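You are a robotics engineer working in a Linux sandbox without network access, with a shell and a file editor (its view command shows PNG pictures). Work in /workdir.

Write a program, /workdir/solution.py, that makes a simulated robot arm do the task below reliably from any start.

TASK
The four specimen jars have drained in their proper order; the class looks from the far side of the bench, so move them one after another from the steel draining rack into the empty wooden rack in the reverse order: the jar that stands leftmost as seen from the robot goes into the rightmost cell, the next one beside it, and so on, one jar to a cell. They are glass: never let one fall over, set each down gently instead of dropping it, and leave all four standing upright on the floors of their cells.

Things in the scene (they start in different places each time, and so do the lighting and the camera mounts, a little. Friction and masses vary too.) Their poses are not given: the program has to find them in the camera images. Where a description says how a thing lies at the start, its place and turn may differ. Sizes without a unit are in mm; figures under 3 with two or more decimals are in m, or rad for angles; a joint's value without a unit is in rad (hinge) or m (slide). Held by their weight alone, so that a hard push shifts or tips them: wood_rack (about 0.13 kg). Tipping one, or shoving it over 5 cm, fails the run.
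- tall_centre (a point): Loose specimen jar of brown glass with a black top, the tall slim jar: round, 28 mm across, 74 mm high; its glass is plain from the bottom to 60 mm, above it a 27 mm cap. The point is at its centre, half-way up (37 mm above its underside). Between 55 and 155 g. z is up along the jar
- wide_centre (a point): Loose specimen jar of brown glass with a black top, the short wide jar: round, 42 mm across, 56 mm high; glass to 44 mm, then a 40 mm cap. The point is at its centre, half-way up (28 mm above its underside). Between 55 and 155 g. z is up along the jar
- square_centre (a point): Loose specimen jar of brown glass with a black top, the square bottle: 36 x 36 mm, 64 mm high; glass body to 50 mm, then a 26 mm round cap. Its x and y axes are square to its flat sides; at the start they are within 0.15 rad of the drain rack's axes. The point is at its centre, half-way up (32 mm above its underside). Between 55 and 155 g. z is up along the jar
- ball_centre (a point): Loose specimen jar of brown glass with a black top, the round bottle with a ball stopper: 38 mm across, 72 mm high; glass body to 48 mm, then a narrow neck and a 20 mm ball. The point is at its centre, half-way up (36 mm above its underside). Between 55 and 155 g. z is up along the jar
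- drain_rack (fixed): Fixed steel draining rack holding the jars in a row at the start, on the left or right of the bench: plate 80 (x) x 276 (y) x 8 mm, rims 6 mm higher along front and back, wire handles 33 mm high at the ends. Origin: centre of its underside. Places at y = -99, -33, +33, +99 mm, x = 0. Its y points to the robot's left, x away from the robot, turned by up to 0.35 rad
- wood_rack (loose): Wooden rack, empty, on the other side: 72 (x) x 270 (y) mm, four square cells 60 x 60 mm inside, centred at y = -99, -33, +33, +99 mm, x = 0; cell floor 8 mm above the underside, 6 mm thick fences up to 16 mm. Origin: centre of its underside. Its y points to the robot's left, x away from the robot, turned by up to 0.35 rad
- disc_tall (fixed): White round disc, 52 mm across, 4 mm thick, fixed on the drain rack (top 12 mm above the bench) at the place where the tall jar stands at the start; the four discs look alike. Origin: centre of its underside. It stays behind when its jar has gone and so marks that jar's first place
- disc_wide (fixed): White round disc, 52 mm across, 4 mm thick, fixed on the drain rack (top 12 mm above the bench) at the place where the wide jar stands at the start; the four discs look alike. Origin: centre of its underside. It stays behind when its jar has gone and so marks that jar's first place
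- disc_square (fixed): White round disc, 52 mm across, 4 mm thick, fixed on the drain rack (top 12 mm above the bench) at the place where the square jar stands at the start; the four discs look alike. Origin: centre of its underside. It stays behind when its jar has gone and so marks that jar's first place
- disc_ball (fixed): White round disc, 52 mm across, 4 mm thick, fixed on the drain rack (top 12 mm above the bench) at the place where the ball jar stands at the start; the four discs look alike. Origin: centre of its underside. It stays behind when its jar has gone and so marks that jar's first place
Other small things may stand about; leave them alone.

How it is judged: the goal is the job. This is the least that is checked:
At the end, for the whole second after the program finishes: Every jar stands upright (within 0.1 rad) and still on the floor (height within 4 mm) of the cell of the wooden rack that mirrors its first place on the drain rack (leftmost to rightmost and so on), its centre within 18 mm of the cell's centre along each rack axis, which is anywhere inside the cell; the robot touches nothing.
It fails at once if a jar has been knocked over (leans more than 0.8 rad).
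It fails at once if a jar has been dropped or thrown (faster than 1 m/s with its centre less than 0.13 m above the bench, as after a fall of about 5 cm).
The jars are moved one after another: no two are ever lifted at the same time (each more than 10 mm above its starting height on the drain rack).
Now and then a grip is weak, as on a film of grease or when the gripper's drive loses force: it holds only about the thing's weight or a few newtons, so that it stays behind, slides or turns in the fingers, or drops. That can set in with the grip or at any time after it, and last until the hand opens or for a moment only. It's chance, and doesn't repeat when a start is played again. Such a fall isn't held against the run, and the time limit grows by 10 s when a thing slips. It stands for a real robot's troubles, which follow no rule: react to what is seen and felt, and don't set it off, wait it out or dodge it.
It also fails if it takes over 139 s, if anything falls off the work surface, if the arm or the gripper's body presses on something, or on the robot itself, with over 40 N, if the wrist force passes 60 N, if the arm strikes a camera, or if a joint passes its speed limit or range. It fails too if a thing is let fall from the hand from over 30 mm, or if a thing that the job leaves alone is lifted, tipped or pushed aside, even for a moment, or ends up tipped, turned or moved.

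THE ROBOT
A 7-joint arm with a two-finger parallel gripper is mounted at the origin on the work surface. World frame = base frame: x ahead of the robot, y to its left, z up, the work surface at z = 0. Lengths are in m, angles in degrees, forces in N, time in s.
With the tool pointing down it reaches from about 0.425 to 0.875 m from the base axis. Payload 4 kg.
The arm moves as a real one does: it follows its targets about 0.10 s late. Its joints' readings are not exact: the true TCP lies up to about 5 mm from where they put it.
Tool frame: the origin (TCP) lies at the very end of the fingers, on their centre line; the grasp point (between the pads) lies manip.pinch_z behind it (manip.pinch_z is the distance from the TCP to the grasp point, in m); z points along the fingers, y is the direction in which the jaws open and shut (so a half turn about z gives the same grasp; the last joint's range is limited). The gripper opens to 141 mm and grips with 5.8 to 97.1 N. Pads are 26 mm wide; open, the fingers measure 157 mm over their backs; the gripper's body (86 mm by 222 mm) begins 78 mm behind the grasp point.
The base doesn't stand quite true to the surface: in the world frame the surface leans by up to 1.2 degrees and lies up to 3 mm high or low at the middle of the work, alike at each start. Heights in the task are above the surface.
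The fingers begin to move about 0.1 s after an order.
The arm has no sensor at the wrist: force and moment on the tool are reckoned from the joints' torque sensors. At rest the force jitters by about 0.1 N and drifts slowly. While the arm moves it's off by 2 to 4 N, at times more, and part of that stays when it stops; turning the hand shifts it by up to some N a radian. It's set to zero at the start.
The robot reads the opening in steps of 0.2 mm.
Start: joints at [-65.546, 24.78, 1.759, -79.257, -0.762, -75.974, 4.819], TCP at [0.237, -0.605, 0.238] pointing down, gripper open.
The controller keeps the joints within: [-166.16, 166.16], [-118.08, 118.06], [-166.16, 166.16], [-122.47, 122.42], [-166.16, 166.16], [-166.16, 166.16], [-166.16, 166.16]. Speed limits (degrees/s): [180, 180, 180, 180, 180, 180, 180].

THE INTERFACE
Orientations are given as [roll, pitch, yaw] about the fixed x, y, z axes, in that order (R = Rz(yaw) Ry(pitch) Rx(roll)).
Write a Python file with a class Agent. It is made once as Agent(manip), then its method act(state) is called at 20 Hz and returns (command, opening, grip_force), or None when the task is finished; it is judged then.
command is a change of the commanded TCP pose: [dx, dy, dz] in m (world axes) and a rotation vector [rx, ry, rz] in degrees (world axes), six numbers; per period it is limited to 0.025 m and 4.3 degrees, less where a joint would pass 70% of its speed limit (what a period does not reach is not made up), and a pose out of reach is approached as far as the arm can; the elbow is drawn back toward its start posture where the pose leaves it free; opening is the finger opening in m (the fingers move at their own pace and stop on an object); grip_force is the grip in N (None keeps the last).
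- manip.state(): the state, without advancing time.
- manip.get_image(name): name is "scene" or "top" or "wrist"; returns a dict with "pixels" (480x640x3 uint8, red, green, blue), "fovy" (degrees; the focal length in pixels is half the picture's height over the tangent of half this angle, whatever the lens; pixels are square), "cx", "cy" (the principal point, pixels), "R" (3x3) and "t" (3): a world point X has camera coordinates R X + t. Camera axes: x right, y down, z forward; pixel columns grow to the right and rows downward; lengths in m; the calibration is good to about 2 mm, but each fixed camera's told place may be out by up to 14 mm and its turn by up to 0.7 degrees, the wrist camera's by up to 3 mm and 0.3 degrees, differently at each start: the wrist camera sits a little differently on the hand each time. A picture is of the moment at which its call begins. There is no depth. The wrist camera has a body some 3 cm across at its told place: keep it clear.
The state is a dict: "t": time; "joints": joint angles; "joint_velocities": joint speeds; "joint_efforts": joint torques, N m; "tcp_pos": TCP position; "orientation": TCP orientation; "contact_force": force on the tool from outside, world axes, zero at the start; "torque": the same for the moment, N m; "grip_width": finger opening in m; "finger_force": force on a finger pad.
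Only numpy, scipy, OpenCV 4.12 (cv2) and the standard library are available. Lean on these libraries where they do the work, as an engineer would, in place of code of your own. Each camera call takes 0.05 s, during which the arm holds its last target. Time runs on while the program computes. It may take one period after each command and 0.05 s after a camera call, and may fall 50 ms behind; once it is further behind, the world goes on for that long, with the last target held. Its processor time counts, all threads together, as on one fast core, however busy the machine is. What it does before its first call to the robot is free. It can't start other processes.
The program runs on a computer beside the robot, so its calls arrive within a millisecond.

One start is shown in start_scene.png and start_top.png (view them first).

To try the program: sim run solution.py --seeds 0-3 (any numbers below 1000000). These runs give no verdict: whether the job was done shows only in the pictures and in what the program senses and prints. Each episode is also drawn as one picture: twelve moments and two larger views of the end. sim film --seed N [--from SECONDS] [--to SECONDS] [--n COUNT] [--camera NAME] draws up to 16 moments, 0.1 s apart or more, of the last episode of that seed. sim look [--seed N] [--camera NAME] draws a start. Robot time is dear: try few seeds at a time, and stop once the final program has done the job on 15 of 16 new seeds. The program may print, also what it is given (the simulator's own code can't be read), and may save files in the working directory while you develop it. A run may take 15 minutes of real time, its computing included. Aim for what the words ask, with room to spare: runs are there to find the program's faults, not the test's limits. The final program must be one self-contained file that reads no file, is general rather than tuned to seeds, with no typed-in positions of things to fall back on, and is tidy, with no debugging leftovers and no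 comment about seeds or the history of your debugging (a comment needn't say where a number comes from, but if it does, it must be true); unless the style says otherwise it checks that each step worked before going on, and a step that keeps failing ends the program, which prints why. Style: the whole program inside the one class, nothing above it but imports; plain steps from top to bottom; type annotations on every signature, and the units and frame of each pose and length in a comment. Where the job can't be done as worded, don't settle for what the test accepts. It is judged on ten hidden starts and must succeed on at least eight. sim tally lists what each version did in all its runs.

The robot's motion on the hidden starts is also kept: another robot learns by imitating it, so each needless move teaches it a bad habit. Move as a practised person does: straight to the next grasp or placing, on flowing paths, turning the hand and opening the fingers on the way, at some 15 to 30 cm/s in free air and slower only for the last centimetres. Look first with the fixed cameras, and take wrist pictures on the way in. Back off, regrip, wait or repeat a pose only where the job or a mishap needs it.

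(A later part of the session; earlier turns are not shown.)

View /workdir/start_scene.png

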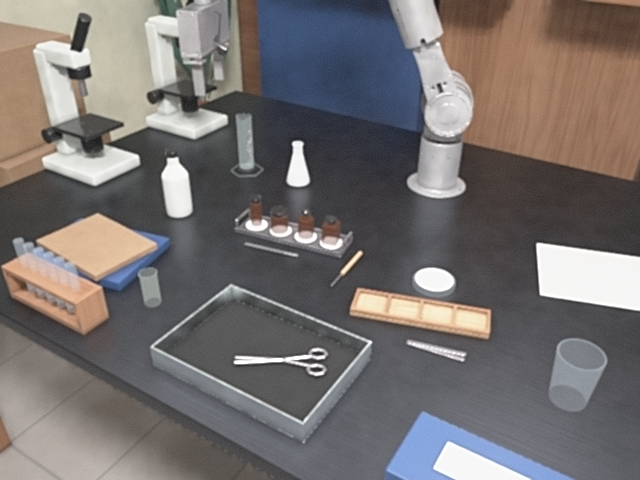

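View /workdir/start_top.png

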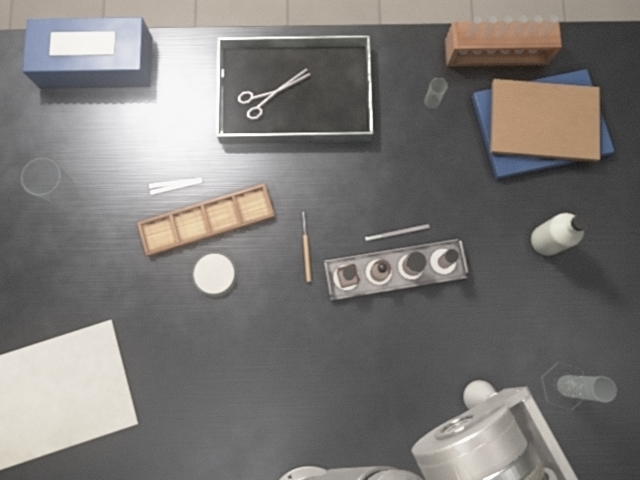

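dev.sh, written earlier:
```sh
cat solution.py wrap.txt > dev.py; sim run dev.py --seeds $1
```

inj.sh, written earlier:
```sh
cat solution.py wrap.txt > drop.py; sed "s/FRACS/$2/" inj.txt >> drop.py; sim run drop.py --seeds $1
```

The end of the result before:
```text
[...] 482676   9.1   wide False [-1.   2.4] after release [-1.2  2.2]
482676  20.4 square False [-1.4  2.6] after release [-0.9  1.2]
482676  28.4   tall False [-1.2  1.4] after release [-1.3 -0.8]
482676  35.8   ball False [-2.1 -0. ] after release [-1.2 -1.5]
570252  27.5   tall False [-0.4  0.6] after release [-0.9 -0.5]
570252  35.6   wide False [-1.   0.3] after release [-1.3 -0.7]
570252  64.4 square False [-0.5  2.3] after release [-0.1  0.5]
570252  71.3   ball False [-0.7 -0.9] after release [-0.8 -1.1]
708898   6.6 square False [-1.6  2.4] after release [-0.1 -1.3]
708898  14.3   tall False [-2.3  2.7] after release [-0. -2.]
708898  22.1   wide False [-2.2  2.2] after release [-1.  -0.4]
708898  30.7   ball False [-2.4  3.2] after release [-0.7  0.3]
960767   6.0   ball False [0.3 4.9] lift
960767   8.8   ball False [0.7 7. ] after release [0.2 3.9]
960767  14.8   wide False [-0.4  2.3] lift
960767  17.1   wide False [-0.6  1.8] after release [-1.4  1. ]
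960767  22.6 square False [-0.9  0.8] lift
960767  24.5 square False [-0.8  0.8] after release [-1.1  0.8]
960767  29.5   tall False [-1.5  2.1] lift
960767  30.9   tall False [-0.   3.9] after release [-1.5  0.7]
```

```bash
cd /workdir && cat solution.py && sim tally
```

```bash
cd /workdir && cat dev.sh inj.sh wrap.txt; ls
```

```text
from collections.abc import Generator
from dataclasses import dataclass, replace
from typing import Any

import cv2
import numpy as np
from scipy.ndimage import map_coordinates
from scipy.optimize import linear_sum_assignment, minimize
from scipy.spatial.transform import Rotation


class Agent:
    """Moves four jars from the drain rack into the wooden rack in mirrored order.

    Unless a comment says otherwise, lengths are in m, angles in rad, times in s, forces
    in N, and poses in the world frame.
      hand pose: [x, y, z, yaw, lean] of the grasp point; the tool points down at lean 0,
                 and lean turns it about the axis along which the jaws shut.
      rack pose: [x, y, z, yaw] of the centre of the rack's underside.
    Steps that take time are generators which yield one command per control period.
    """

    PERIOD = 0.05                              # s
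    PLACES = (0.099, 0.033, -0.033, -0.099)    # m along either rack's y, left to right
    HALF_SIZE = {"wood": (0.036, 0.135), "drain": (0.040, 0.138)}   # m, rack x and y
    FLOOR = {"wood": 0.008, "drain": 0.012}    # m above the bench, where a jar stands
    CELL = 0.060                               # m, inner width of a cell
    SHAPES = {                                 # m: glass width, glass height, top width, height
        "tall": (0.028, 0.060, 0.027, 0.074),
        "wide": (0.042, 0.044, 0.040, 0.056),
        "square": (0.036, 0.050, 0.026, 0.064),
        "ball": (0.038, 0.048, 0.020, 0.072),
    }
    GRASP = 0.033      # m from a jar's underside to the grasp point
    CLEAR = 0.103      # m above the bench: anything higher passes over the standing jars
    OVERVIEW = 0.240   # m above the bench, grasp point when looking for a lost jar
    PLAY = 0.026       # m by which the fingers open wider than the jar
    GRIP = 15.0        # N
    WEAK = 13.3        # N on a pad, below which the grip has weakened
    TRAVEL = 0.27      # m/s across the bench
    VERTICAL = 0.20    # m/s up and down
    CREEP = 0.020      # m/s just before a contact
    TURN = 0.9         # rad/s
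    SURE = 0.45        # least match (0 to 1) that confirms a jar where it is expected
    FOUND = 0.58       # least match that is believed anywhere else
    TRIES = 4

    @dataclass(eq=False)
    class Jar:
        kind: str            # key of SHAPES
        cell: int            # index in PLACES of the cell it belongs in
        point: np.ndarray    # m, world: the point on its axis GRASP from its underside
        heading: float       # rad, world yaw of its x axis or, if lying, of base-to-cap
        lying: bool = False
        tipped: float | None = None   # rad, world yaw it leans towards if it stands on a fence
        strayed: bool = False         # it is neither on its disc nor in its cell
        home: bool = False
        tries: int = 0

    @dataclass
    class View:
        projection: np.ndarray   # 3x4, world (m) to pixels
        eye: np.ndarray          # m, world: the camera's place
        cues: np.ndarray         # per pixel: brightness, redness, greenness, tint; NaN if hidden

    class Mishap(Exception):
        """A jar is not where it should be and has to be looked for."""

    def __init__(self, manip: Any) -> None:
        cv2.setNumThreads(1)
        self.manip = manip
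        self.state: dict[str, Any] = {}
        self.models = {name: self.rack_model(name) for name in ("wood", "drain")}
        self.parts = {kind: self.jar_model(kind) for kind in self.SHAPES}
        self.racks: dict[str, np.ndarray] = {}    # rack poses
        self.seen: set[str] = set()               # racks the wrist camera has measured
        self.jars: list[Agent.Jar] = []
        self.start_view: Agent.View | None = None
        self.slope = 0.0                          # rise of the bench per m of world y
        self.top_error = np.zeros(2)              # m, world xy: wrist minus top camera
        self.goal = np.zeros(5)                   # hand pose once all strokes have ended
        self.trail: list[np.ndarray] = []         # the latest commanded hand poses
        self.strokes: list[tuple[float, float, float, np.ndarray]] = []
        self.clock = 0.0                          # s along the strokes
        self.span = self.PERIOD                   # s by which the clock last advanced
        self.owed = 0.0                           # s to make up after a picture
        self.opening = max(shape[0] for shape in self.SHAPES.values()) + self.PLAY
        self.holding = False
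        self.weak_for = 0                         # periods for which the grip has now been weak
        self.slipped = False                      # the jar may have slid in the present grip
        self.touching = False
        self.script = self.job()

    def act(self, state: dict[str, Any]) -> tuple[np.ndarray, float, float] | None:
        self.state = state
        try:
            return next(self.script, None)
        except RuntimeError as reason:
            print(f"Stopped at {state['t']:.1f} s: {reason}")
            return None

    # ---- The job ----

    def job(self) -> Generator:
        self.goal = self.hand()
        self.trail = [self.goal] * 6
        self.survey()
        yield from self.approach()
        while waiting := [jar for jar in self.jars if not jar.home]:
            jar = min(waiting, key=lambda other: not other.strayed)
            jar.tries += 1
            if jar.tries > self.TRIES:
                raise RuntimeError(f"could not move the {jar.kind} jar in {self.TRIES} tries")
            try:
                yield from self.pick(jar)
                if jar.lying:
                    yield from self.stand_up(jar)
                    yield from self.pick(jar)
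                yield from self.place(jar)
            except self.Mishap as mishap:
                print(f"{self.state['t']:.1f} s, {jar.kind} jar: {mishap}")
                yield from self.recover(jar)
        yield from self.wait(self.rest())
        print("All four jars stand in their cells.")

    def survey(self) -> None:
        """Find both racks roughly in the top camera."""
        self.start_view = self.view("top")
        view = replace(self.start_view, cues=self.start_view.cues.copy())
        for name, model in self.models.items():
            in_reach = np.array([0.55, 0.0, 0.0, 0.0])   # middle of the area searched
            pose, match = self.search(view, model[::2], in_reach, (0.24, 0.44),
                                      np.arange(-0.4, 0.41, 0.05), 0.003)
            if match < 0.25:
                raise RuntimeError(f"the top camera does not show the {name} rack")
            self.racks[name] = self.refine(view, model, pose, 0.002, 0.001, 0.05)
            points, normals = self.edges(view, model, self.racks[name])
            self.hide(view, points + 0.01 * normals)

    def approach(self) -> Generator:
        """Head for the leftmost jar, measuring the racks and naming the jars on the way."""
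        target = self.slot("drain", 0)
        arrival = self.stroke(self.at_height(target, self.goal[2]))
        if self.racks["wood"][1] < self.racks["drain"][1]:   # the way leads over it
            while self.hand()[1] < self.racks["wood"][1] + 0.03 and self.clock < arrival - 1.0:
                yield from self.step()
            self.measure("wood", (yield from self.snapshot()))
        yield from self.wait(arrival - 0.8)
        self.stroke(self.at_height(target, self.clearance(self.manip.pinch_z)), self.VERTICAL)
        yield from self.wait(arrival - 0.4)
        view = yield from self.snapshot()
        if not self.measure("drain", view):
            raise RuntimeError("the wrist camera does not show the drain rack")
        drain, wood = self.racks["drain"], self.racks["wood"]
        self.learn_slope(wood[1] - drain[1], wood[2] - drain[2])
        self.identify(view)

    def pick(self, jar: Jar) -> Generator:
        """Go to the jar, correct the aim on the way down, grip it and start to lift it."""
        slow = 0.025 if jar.strayed else 0.0   # m of creeping: it may lie against something
        if not jar.strayed:
            jar.point[2] = self.bench(jar.point[1]) + self.FLOOR["drain"] + self.GRASP
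        self.opening = self.SHAPES[jar.kind][0] + self.PLAY
        yield from self.cross(self.grip_pose(jar), self.manip.pinch_z)
        self.stroke(self.raised(self.grip_pose(jar), slow), self.VERTICAL)
        yield from self.wait(self.clock + 0.15)
        yield from self.aim(jar, self.turns(jar), 0.008)
        target = self.grip_pose(jar)
        self.stroke(self.raised(target, slow))
        if (yield from self.lower(target, 0.0)):
            if self.goal[2] > target[2] + 0.018:
                raise self.Mishap("the fingers met something on the way down")
            yield from self.wait(self.stroke(self.raised(self.goal, 0.001)))
        yield from self.lift(jar, self.clearance(self.GRASP))

    def aim(self, jar: Jar, guesses: list[Jar], reach: float) -> Generator:
        """Update a jar from a wrist picture: the best of some guesses, shifted by up to reach m."""
        match, seen = self.best_match((yield from self.snapshot()), guesses, reach)
        if match < self.SURE:
            raise self.Mishap("not seen where it should be")
        self.adopt(jar, seen)

    def lift(self, jar: Jar, height: float) -> Generator:
        """Grip and rise towards world z = height; put back and regrip if the grip fails."""
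        start = self.goal
        for _ in range(self.TRIES):
            yield from self.close(jar)
            if not self.weak_for:
                top = self.stroke(self.at_height(start, height), self.VERTICAL)
                while self.clock < top - 0.47 and self.weak_for < 3:
                    yield from self.step()
                if self.weak_for < 3 and jar.lying:
                    return
                if self.weak_for < 3:
                    slid, _ = self.in_hand((yield from self.snapshot()), jar)
                    if not slid:
                        return
                self.halt()
                self.stroke(self.at_height(start, min(self.goal[2], start[2] + 0.015)), 0.08)
                yield from self.lower(start, 0.0)
            print(f"{self.state['t']:.1f} s, {jar.kind} jar: weak grip, gripping again")
            yield from self.release(jar)
            if not jar.lying:
                yield from self.aim(jar, [jar], 0.012)
                start = self.grip_pose(jar)
            yield from self.wait(self.stroke(start))
        raise RuntimeError(f"the grip on the {jar.kind} jar stays weak")

    def place(self, jar: Jar) -> Generator:
        """Carry the jar to its cell, set it down, and check it while leaving."""
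        yield from self.cross(self.slot("wood", jar.cell), self.GRASP)
        self.stroke(self.creep_start(self.slot("wood", jar.cell)), self.VERTICAL)
        yield from self.wait(self.clock + 0.15)
        view = yield from self.snapshot()
        slid, offset = self.in_hand(view, jar)
        self.slipped |= slid
        if not self.measure("wood", view) and "wood" not in self.seen:
            raise RuntimeError("the wrist camera does not show the wooden rack")
        cell = self.slot("wood", jar.cell)
        target = cell - np.r_[offset, 0.0, 0.0, 0.0]
        self.stroke(self.creep_start(target))
        yield from self.lower(target, 0.010)
        early = self.goal[2] - target[2]   # m above the height at which it should have met the floor
        if early > 0.05:
            raise RuntimeError(f"the cell of the {jar.kind} jar is blocked")
        if early < 0.008 and not (self.slipped or jar.strayed):
            self.learn_slope(target[1] - jar.point[1], early)
        yield from self.release(jar)
        jar.point, jar.heading, jar.tipped = cell[:3], cell[3] + np.pi / 2, None

        top = self.stroke(self.at_height(self.goal, self.clearance(self.manip.pinch_z)),
                          self.VERTICAL)
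        yield from self.wait(top - 0.4)
        yield from self.aim(jar, [jar] + self.tips(jar), 0.012)
        if not self.in_cell(jar):
            raise self.Mishap("not standing on the floor of its cell")
        jar.home, jar.strayed = True, False

    # ---- After a mishap ----

    def recover(self, jar: Jar) -> Generator:
        """Rise, and look for this jar and for any other that it has knocked away."""
        self.opening, self.holding, self.slipped = self.SHAPES[jar.kind][0] + self.PLAY, False, False
        here = self.hand() + 5 * (self.trail[-1] - self.trail[-2])   # a dropped jar travels on
        yield from self.wait(self.halt())
        height = self.bench(here[1]) + self.OVERVIEW
        yield from self.wait(self.stroke(self.at_height(self.goal, height), self.VERTICAL) - 0.4)
        lost = [jar]
        for shift in (0.03, -0.12, 0.18):   # m, world y; the camera is to the hand's right
            lookout = np.array([here[0], here[1] + shift, height, -np.pi / 2, 0.0])
            yield from self.wait(self.stroke(lookout) + 0.1)
            view = yield from self.snapshot()
            self.measure("wood", view)
            for other in self.jars:
                if other in lost:
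                    continue
                if self.in_sight(view, other) and self.best_match(view, [other], 0.004)[0] < self.SURE:
                    lost.append(other)
                else:
                    self.hide(view, np.vstack(self.jar_points(other)))
            lost = [missing for missing in lost if not self.find(view, missing)]
            if not lost:
                return
        raise RuntimeError(f"the {lost[0].kind} jar is nowhere to be seen")

    def stand_up(self, jar: Jar) -> Generator:
        """Right the lying jar that is in the hand, and leave it standing on the bench.

        The jar is laid on a free spot, gripped with the hand leaning 45 degrees towards its
        top, turned upright by a quarter turn of the hand, and stood on the same spot.
        """
        radius = self.SHAPES[jar.kind][0] / 2
        x, y = self.free_spot(jar)
        bench, yaw = self.bench(y), np.arctan2(y, x) - np.pi / 2
        laid = np.array([x, y, bench + max(radius, 0.017), yaw, 0.0])
        jar.point, jar.heading = np.array([x, y, bench + radius]), jar.heading - self.goal[3] + yaw
        yield from self.cross(laid, self.GRASP)
        self.stroke(self.raised(laid, 0.025), self.VERTICAL)
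        yield from self.lower(laid, 0.008)
        yield from self.release(jar)
        yield from self.wait(self.stroke(self.raised(laid, 0.06), self.VERTICAL) - 0.2)
        overhead = self.goal - 0.05 * np.array([np.cos(yaw), np.sin(yaw), 0, 0, 0])   # for the camera
        yield from self.wait(self.stroke(overhead))
        yield from self.aim(jar, self.turns(jar) + self.turns(self.reversed(jar)), 0.016)

        pivot = 0.023   # m above the bench: the leaning fingers' corners stay clear of it
        side = np.sign(np.cos(jar.heading - yaw))   # +1 if its top points along the tool's x
< truncated lines 288-625 >
...el: np.ndarray, pose: np.ndarray) -> tuple[np.ndarray, np.ndarray]:
        """World points and normals of a rack's edges: a wall's foot if visible, else its top."""
        cos, sin = np.cos(pose[3]), np.sin(pose[3])
        turn = np.array([[cos, sin], [-sin, cos]])
        points, normals = model[:, :2] @ turn + pose[:2], model[:, 2:4] @ turn
        facing = np.sum((view.eye[:2] - points) * normals, axis=1) * model[:, 6] > 0
        z = pose[2] + np.where(facing, model[:, 4], model[:, 5])
        return np.c_[points, z], np.c_[normals, np.zeros_like(z)]

    def search(self, view: View, model: np.ndarray, guess: np.ndarray, reach: tuple[float, float],
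               yaws: np.ndarray, grain: float) -> tuple[np.ndarray, float]:
        """The best rack pose on a grid within reach (world x, y) of a guess, and its match."""
        steps, border, z = np.round(np.array(reach) / grain).astype(int), int(0.17 / grain), guess[2] + 0.012
        along_x, along_y = self.slopes(view, guess[:2] - (steps + border) * grain,
                                       2 * (steps + border) + 1, grain, z)
        strength = np.sqrt(along_x**2 + along_y**2 + 0.5)
        along_x, along_y = along_x / strength, along_y / strength
        cues = model[:, 7].astype(int)
        falls = {cue: [np.maximum(-along_x[..., cue] * c - along_y[..., cue] * s, 0) ** 2
                       for c, s in self.circle(12).tolist()] for cue in set(cues)}
        rows, columns = 2 * steps + 1
        best, best_match = guess, 0.0
        for yaw in yaws:
            points, normals = self.edges(view, model, np.r_[guess[:3], yaw])
            rays = points - view.eye
            level = view.eye[:2] + rays[:, :2] * (z - view.eye[2]) / rays[:, 2:]
            cells = np.clip(np.round((level - guess[:2]) / grain).astype(int) + border, 0, 2 * border)
            sectors = np.round(np.arctan2(normals[:, 1], normals[:, 0]) * 6 / np.pi).astype(int) % 12
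            votes = np.zeros((rows, columns), np.float32)
            for (i, j), cue, sector in zip(cells, cues, sectors):
                votes += falls[cue][sector][i:i + rows, j:j + columns]
            _, match, _, (j, i) = cv2.minMaxLoc(votes / len(model))
            if match > best_match:
                best, best_match = np.r_[guess[:2] + ([i, j] - steps) * grain, guess[2], yaw], match
        return best, best_match

    def contrast(self, view: View, model: np.ndarray, pose: np.ndarray, gap: float) -> np.ndarray:
        """How clearly (0 to 1, NaN if hidden) each edge shows, probed gap m to either side."""
        points, normals = self.edges(view, model, pose)
        pixels = self.project(view, np.stack([points - gap * normals, points + gap * normals]))
        where = [pixels[..., 1], pixels[..., 0], np.stack([model[:, 7]] * 2)]
        inside, outside = map_coordinates(view.cues, where, order=1, cval=np.nan)
        return np.tanh(0.7 * np.maximum(inside - outside, 0))

    def refine(self, view: View, model: np.ndarray, guess: np.ndarray, gap: float,
               z_doubt: float, yaw_doubt: float) -> np.ndarray:
        """The rack pose near a guess whose edges show best."""
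        def cost(pose: np.ndarray) -> float:
            drift = np.sum(((pose - guess)[2:] / [z_doubt, yaw_doubt]) ** 2)
            return drift - np.nansum(self.contrast(view, model, pose, gap))

        simplex = guess + np.vstack([np.zeros(4), np.diag([0.001, 0.001, 0.003, 0.01])])
        return minimize(cost, guess, method="Nelder-Mead",
                        options={"initial_simplex": simplex, "xatol": 3e-4, "fatol": 0.1}).x

    # ---- Finding the jars ----

    def jar_model(self, kind: str) -> list[np.ndarray]:
        """Points that span a jar's glass and its top, in its frame, about its grasp point."""
        width, shoulder, top_width, height = self.SHAPES[kind]
        ring = self.circle(20)
        section = np.array([[1, 1], [1, -1], [-1, -1], [-1, 1]]) if kind == "square" else ring
        glass = [(*(xy * width / 2), z) for z in (0.0, shoulder) for xy in section]
        radius = top_width / 2
        if kind == "ball":
            levels = [(radius * np.cos(a), height - radius + radius * np.sin(a))
                      for a in np.linspace(-1.5, 1.5, 7)]
        else:
            levels = [(radius, shoulder), (radius, height)]
        top = [(*(xy * r), z) for r, z in levels for xy in ring]
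        return [np.array(part) - [0.0, 0.0, self.GRASP] for part in (glass, top)]

    def jar_points(self, jar: Jar) -> list[np.ndarray]:
        """World points that span a jar's glass and its top."""
        turn = Rotation.from_euler("yz", [np.pi / 2 if jar.lying else 0.0, jar.heading])
        if jar.tipped is not None:
            turn = Rotation.from_euler("zyz", [-jar.tipped, 0.22, jar.tipped]) * turn
        return [turn.apply(part) + jar.point for part in self.parts[jar.kind]]

    @staticmethod
    def turns(jar: Jar) -> list[Jar]:
        """Guesses at a jar turned a little either way, if that would show."""
        angles = np.linspace(-0.15, 0.15, 7) if jar.lying or jar.kind == "square" else [0.0]
        return [replace(jar, heading=jar.heading + angle) for angle in angles]

    def tips(self, jar: Jar) -> list[Jar]:
        """Guesses at a standing jar with one edge on each of a cell's fences."""
        return [replace(jar, tipped=self.racks["wood"][3] + k * np.pi / 2) for k in range(4)]

    def reversed(self, jar: Jar) -> Jar:
        """A guess at a lying jar with its glass where it is but its top at the other end."""
        along = np.array([np.cos(jar.heading), np.sin(jar.heading), 0.0])
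        shift = 2 * self.GRASP - self.SHAPES[jar.kind][1]
        return replace(jar, point=jar.point - shift * along, heading=jar.heading + np.pi)

    @staticmethod
    def adopt(jar: Jar, seen: Jar) -> None:
        jar.point, jar.heading, jar.lying, jar.tipped = seen.point, seen.heading, seen.lying, seen.tipped

    def in_sight(self, view: View, jar: Jar) -> bool:
        """Whether the whole jar is in the wrist picture, above the fingertips' rows."""
        pixels = self.project(view, np.vstack(self.jar_points(jar)))
        return bool(np.all((pixels > 0) & (pixels < [640, 270])))

    def outline(self, view: View, points: np.ndarray) -> tuple[np.ndarray, np.ndarray, np.ndarray]:
        """The hull of world points in the picture, pixels evenly around it, and their normals."""
        hull = cv2.convexHull(self.project(view, points).astype(np.float32))[:, 0]
        sides = np.roll(hull, -1, axis=0) - hull
        lengths = np.linalg.norm(sides, axis=1)
        ends = np.cumsum(lengths)
        marks = (np.arange(40) + 0.5) / 40 * ends[-1]
        side = np.searchsorted(ends, marks)
        along = sides[side] / lengths[side, None]
        pixels = hull[side] + along * (marks - ends[side] + lengths[side])[:, None]
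        return hull, pixels, along[:, ::-1] * [1, -1]

    def match(self, view: View, jar: Jar, reach: float, gap: float) -> tuple[float, Jar]:
        """Shift a jar by up to reach m to where it fits best; gap is the edge width in pixels.

        The match (0 to 1) asks for edges around glass and top, brown glass and a neutral top.
        """
        def beyond(hull: np.ndarray, pixels: np.ndarray) -> list[bool]:
            return [cv2.pointPolygonTest(hull, pixel, True) < -2 for pixel in pixels.tolist()]

        def mean(values: np.ndarray, default: float) -> np.ndarray:
            return (np.nansum(values, axis=1) + default) / (np.isfinite(values).sum(axis=1) + 1)

        (glass_hull, glass, glass_out), (cap_hull, cap, cap_out) = (
            self.outline(view, part) for part in self.jar_points(jar))
        body = np.vstack([glass - 3 * glass_out, (glass + glass.mean(axis=0)) / 2])
        body, lid = body[beyond(cap_hull, body)], (cap[::4] + cap.mean(axis=0)) / 2
        if jar.lying:   # the edge between glass and top would fit either end of the glass
            shown = beyond(glass_hull, cap)
            cap, cap_out = cap[shown], cap_out[shown]
            lid = (cap - 4 * cap_out)[::2]
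        else:           # the top hides some of the glass
            shown = beyond(cap_hull, glass)
            glass, glass_out = glass[shown], glass_out[shown]
        probes = [glass - gap * glass_out, glass + gap * glass_out,
                  cap - gap * cap_out, cap + gap * cap_out, body, lid]

        centre = self.project(view, jar.point)
        radius = np.linalg.norm(self.project(view, jar.point + [reach, 0, 0]) - centre)
        shifts = (np.indices((11, 11)).reshape(2, -1).T / 5 - 1) * radius
        pixels = (shifts[:, None] + np.vstack(probes)).astype(np.float32)
        cues = cv2.remap(view.cues, pixels, None, cv2.INTER_LINEAR, borderValue=(np.nan,) * 4)
        cuts = np.cumsum([len(probe) for probe in probes])[:-1]
        light, tint = np.split(cues[..., 0], cuts, axis=1), np.split(cues[..., 3], cuts, axis=1)

        glass_edge = tint[0] - tint[1] + np.maximum(light[1] - light[0], 0)
        cap_edge = np.abs(light[3] - light[2]) + np.maximum(tint[3] - tint[2], 0)
        edges = np.tanh(np.maximum(np.hstack([glass_edge, cap_edge]), 0) / gap * 1.8)
        outlined = np.nan_to_num(edges, nan=0.2).mean(axis=1)
        brown = mean(np.clip(tint[4] / 0.5, 0, 1), 1.0)
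        neutral = mean(np.clip(2.0 - 0.8 * cues[:, cuts[-1]:, 1], 0, 1), 0.5)
        matches = outlined * brown * neutral * (1.0 if jar.tipped is None else 0.96)
        point = self.unproject(view, centre + shifts[matches.argmax()], jar.point[2])
        return float(matches.max()), replace(jar, point=point)

    def best_match(self, view: View, guesses: list[Jar], reach: float) -> tuple[float, Jar]:
        """The best of some guesses at a jar, each shifted by up to reach m, and its match."""
        rough = sorted((self.match(view, guess, reach, 2.5) for guess in guesses),
                       key=lambda result: -result[0])
        return max((self.match(view, jar, reach / 4, 1.5) for _, jar in rough[:4]),
                   key=lambda result: result[0])

    def in_hand(self, view: View, jar: Jar) -> tuple[bool, np.ndarray]:
        """Whether the held jar has slid down, and its world xy (m) from the grasp point."""
        hand = self.hand()
        slides = np.arange(0.0, 0.045, 0.004)   # m
        results = [self.match(view, replace(jar, point=hand[:3] - [0, 0, slide], heading=hand[3],
                                            tipped=None), 0.010, 2.5) for slide in slides]
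        matches = np.array([match for match, _ in results]) - 0.04 * (slides > 0.01)
        best = matches.argmax()
        match, seen = self.match(view, results[best][1], 0.0025, 1.5)
        if match < self.SURE:
            return False, np.zeros(2)
        return bool(slides[best] > 0.01), (seen.point - hand[:3])[:2]

    def identify(self, view: View) -> None:
        """Decide which jar stands on which disc."""
        options = [[self.Jar(kind, len(self.PLACES) - 1 - index, self.slot("drain", index)[:3],
                             self.racks["drain"][3]) for kind in self.SHAPES]
                   for index in range(len(self.PLACES))]
        matches = [[self.match(view, jar, 0.002, 1.5)[0] for jar in row] for row in options]
        self.jars = [options[index][kind]
                     for index, kind in zip(*linear_sum_assignment(matches, maximize=True))]

    def find(self, view: View, jar: Jar) -> bool:
        """Look for a jar, standing or lying, at the darkest brown patches, and update it."""
        brown = (view.cues[..., 3] > 1.0).astype(np.uint8)
        brown = cv2.morphologyEx(brown, cv2.MORPH_OPEN, np.ones((5, 5), np.uint8))
        glassy = np.where(brown, view.cues[..., 3] - view.cues[..., 0] + 27, 0)
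        glassy = cv2.GaussianBlur(glassy, (0, 0), 7)
        results = []
        for _ in range(4):
            _, _, _, pixel = cv2.minMaxLoc(glassy)
            cv2.circle(glassy, pixel, 30, 0.0, -1)
            point = self.unproject(view, np.array(pixel), self.bench(view.eye[1]) + 0.025)
            rack = self.rack_under(point)
            floor = self.bench(point[1]) + self.FLOOR.get(rack, 0.0)
            nearest = min(self.racks.values(), key=lambda pose: np.linalg.norm(pose[:3] - point))
            turns = np.linspace(-0.7, 0.7, 11) if jar.kind == "square" else [0.0]
            upright = replace(jar, point=np.r_[point[:2], floor + self.GRASP], heading=nearest[3],
                              lying=False, tipped=None)
            guesses = [replace(upright, heading=nearest[3] + turn) for turn in turns]
            guesses += self.tips(upright) if rack == "wood" else []
            width, shoulder = self.SHAPES[jar.kind][:2]
            guesses += [replace(upright, heading=np.arctan2(along[1], along[0]), lying=True,
                                point=np.r_[point[:2] + (self.GRASP - shoulder / 2) * along,
                                            floor + width / 2]) for along in self.circle(36)]
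            results.append(self.best_match(view, guesses, 0.016))
        match, seen = max(results, key=lambda result: result[0])
        if match < self.FOUND:
            return False
        self.adopt(jar, seen)
        jar.home = self.in_cell(jar)
        jar.strayed = not jar.home
        self.hide(view, np.vstack(self.jar_points(jar)))
        return True
versions 1-2: 18 runs
version 3, ex.py: 2 runs, on seeds 2,12; peak wrist force 6 N, highest fall 0 mm, largest shift of a thing to be left alone 0 mm
version 4, dev.py: 2 runs, on seeds 0-1; peak wrist force 13 N, highest fall 0 mm, largest shift of a thing to be left alone 0 mm
version 5, dev.py: 6 runs, on seeds 2-7; peak wrist force 16 N, highest fall 12 mm, largest shift of a thing to be left alone 0 mm
version 6, drop.py: 2 runs, on seeds 3,5; peak wrist force 7 N, highest fall 50 mm, largest shift of a thing to be left alone 6 mm
version 7, dev.py: 2 runs, on seeds 11-12; peak wrist force 27 N, highest fall 0 mm, largest shift of a thing to be left alone 0 mm
version 8, drop.py: 1 runs, on seeds 4; peak wrist force 10 N, highest fall 77 mm, largest shift of a thing to be left alone 32 mm
version 9, drop.py: 1 runs, on seeds 4; peak wrist force 12 N, highest fall 77 mm, largest shift of a thing to be left alone 33 mm
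version 10, drop.py: 1 runs, on seeds 1; peak wrist force 11 N, highest fall 82 mm, largest shift of a thing to be left alone 188 mm
version 11, drop.py: 2 runs, on seeds 4,9; peak wrist force 60 N, highest fall 78 mm, largest shift of a thing to be left alone 130 mm
version 12, drop.py: 1 runs, on seeds 9; peak wrist force 16 N, highest fall 77 mm, largest shift of a thing to be left alone 8 mm
version 13, dev.py: 4 runs, on seeds 20-23; peak wrist force 23 N, highest fall 0 mm, largest shift of a thing to be left alone 0 mm
version 14, dev.py: 2 runs, on seeds 21,23; peak wrist force 11 N, highest fall 0 mm, largest shift of a thing to be left alone 0 mm
The program as it stands hasn't run.
```

```text
cat solution.py wrap.txt > dev.py; sim run dev.py --seeds $1
cat solution.py wrap.txt > drop.py; sed "s/FRACS/$2/" inj.txt >> drop.py; sim run drop.py --seeds $1

import pickle as _p
np.set_printoptions(precision=4,suppress=True,linewidth=220)
class _M:
    def __init__(s,m): s.m=m; s.pinch_z=m.pinch_z; s.pics=[]; s.a=None
    def get_image(s,n):
        c=s.m.get_image(n); s.pics.append((n,s.a.state,c,{k:v.copy() for k,v in s.a.racks.items()})); return c
_A=Agent
class Agent(_A):
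    def __init__(s,m):
        super().__init__(_M(m)); s.manip.a=s; s.log=[]; s.ms=[]
    def best_match(s,v,g,r):
        m,j=super().best_match(v,g,r)
        s.ms.append((len(s.manip.pics)-1,m,dict(vars(j))))
        if len(g)<20: print('  m %.1f %s %.2f'%(s.state['t'],j.kind,m),((j.point-g[0].point)*1000).round(1)[:2],'turn %.2f'%(j.heading-g[len(g)//2].heading),'lying'*j.lying,'TIPPED'*(j.tipped is not None))
        return m,j
    def measure(s,n,v):
        o=s.racks[n]; r=super().measure(n,v); print('  r %.1f'%s.state['t'],n,r,((s.racks[n]-o)*1000).round(1),'%.2f'%np.nanmean(s.contrast(v,s.models[n],s.racks[n],.001))); return r
    def lower(s,t,d):
        r=yield from super().lower(t,d)
        if d or r: print('  set %.1f'%s.state['t'],r,((s.hand()-t)*1000).round(1),'slipped'*bool(s.slipped))
        return r
    def in_hand(s,v,j):
        r=super().in_hand(v,j); print('  hand %.1f'%s.state['t'],'SEEN SLIP'*r[0],(r[1]*1e3).round(1)); return r
    def close(s,j):
        e=s.hand()-s.goal
        yield from super().close(j); print('  grip %.1f'%s.state['t'],j.kind,round(s.state['grip_width'],4),(e*1000).round(1))
    def act(s,st):
        try: r=super().act(st)
        except Exception:
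            import traceback; print(traceback.format_exc()); r=None
        if np.linalg.norm(st['contact_force'])>22: print('  FORCE %.2f'%st['t'],st['contact_force'].round(),st['tcp_pos'])
        s.log.append((st,r,s.trail[-1]))
        if r is None:
            id='%06d'%(int(abs(s.manip.pics[0][2]['t'][0])*1e9)%1000000)
            s.manip.get_image('top'); s.manip.get_image('wrist'); s.manip.get_image('scene')
            _p.dump((s.log,s.manip.pics),open(f'/workdir/ex/{id}.pkl','wb')); _p.dump(s.ms,open(f'/workdir/ex/{id}.ms','wb')); print('id',id)
        return r
a.png
an.py
b.png
coarse.py
data
dbg.py
dev.py
dev.sh
drop.py
drops
ex
ex.py
fine.py
grab.py
inj.sh
inj.txt
lg.py
ms.py
o1.txt
o2.txt
off.py
old
out.txt
pics
pl.py
rect.py
solution.py
start_scene.png
start_top.png
sway.py
t.py
t2.py
t3.py
t4.py
t5.py
t6.py
t7.py
t8.py
t9.py
v1.py
vis.py
w332947.png
w839594.png
wrap.txt
```

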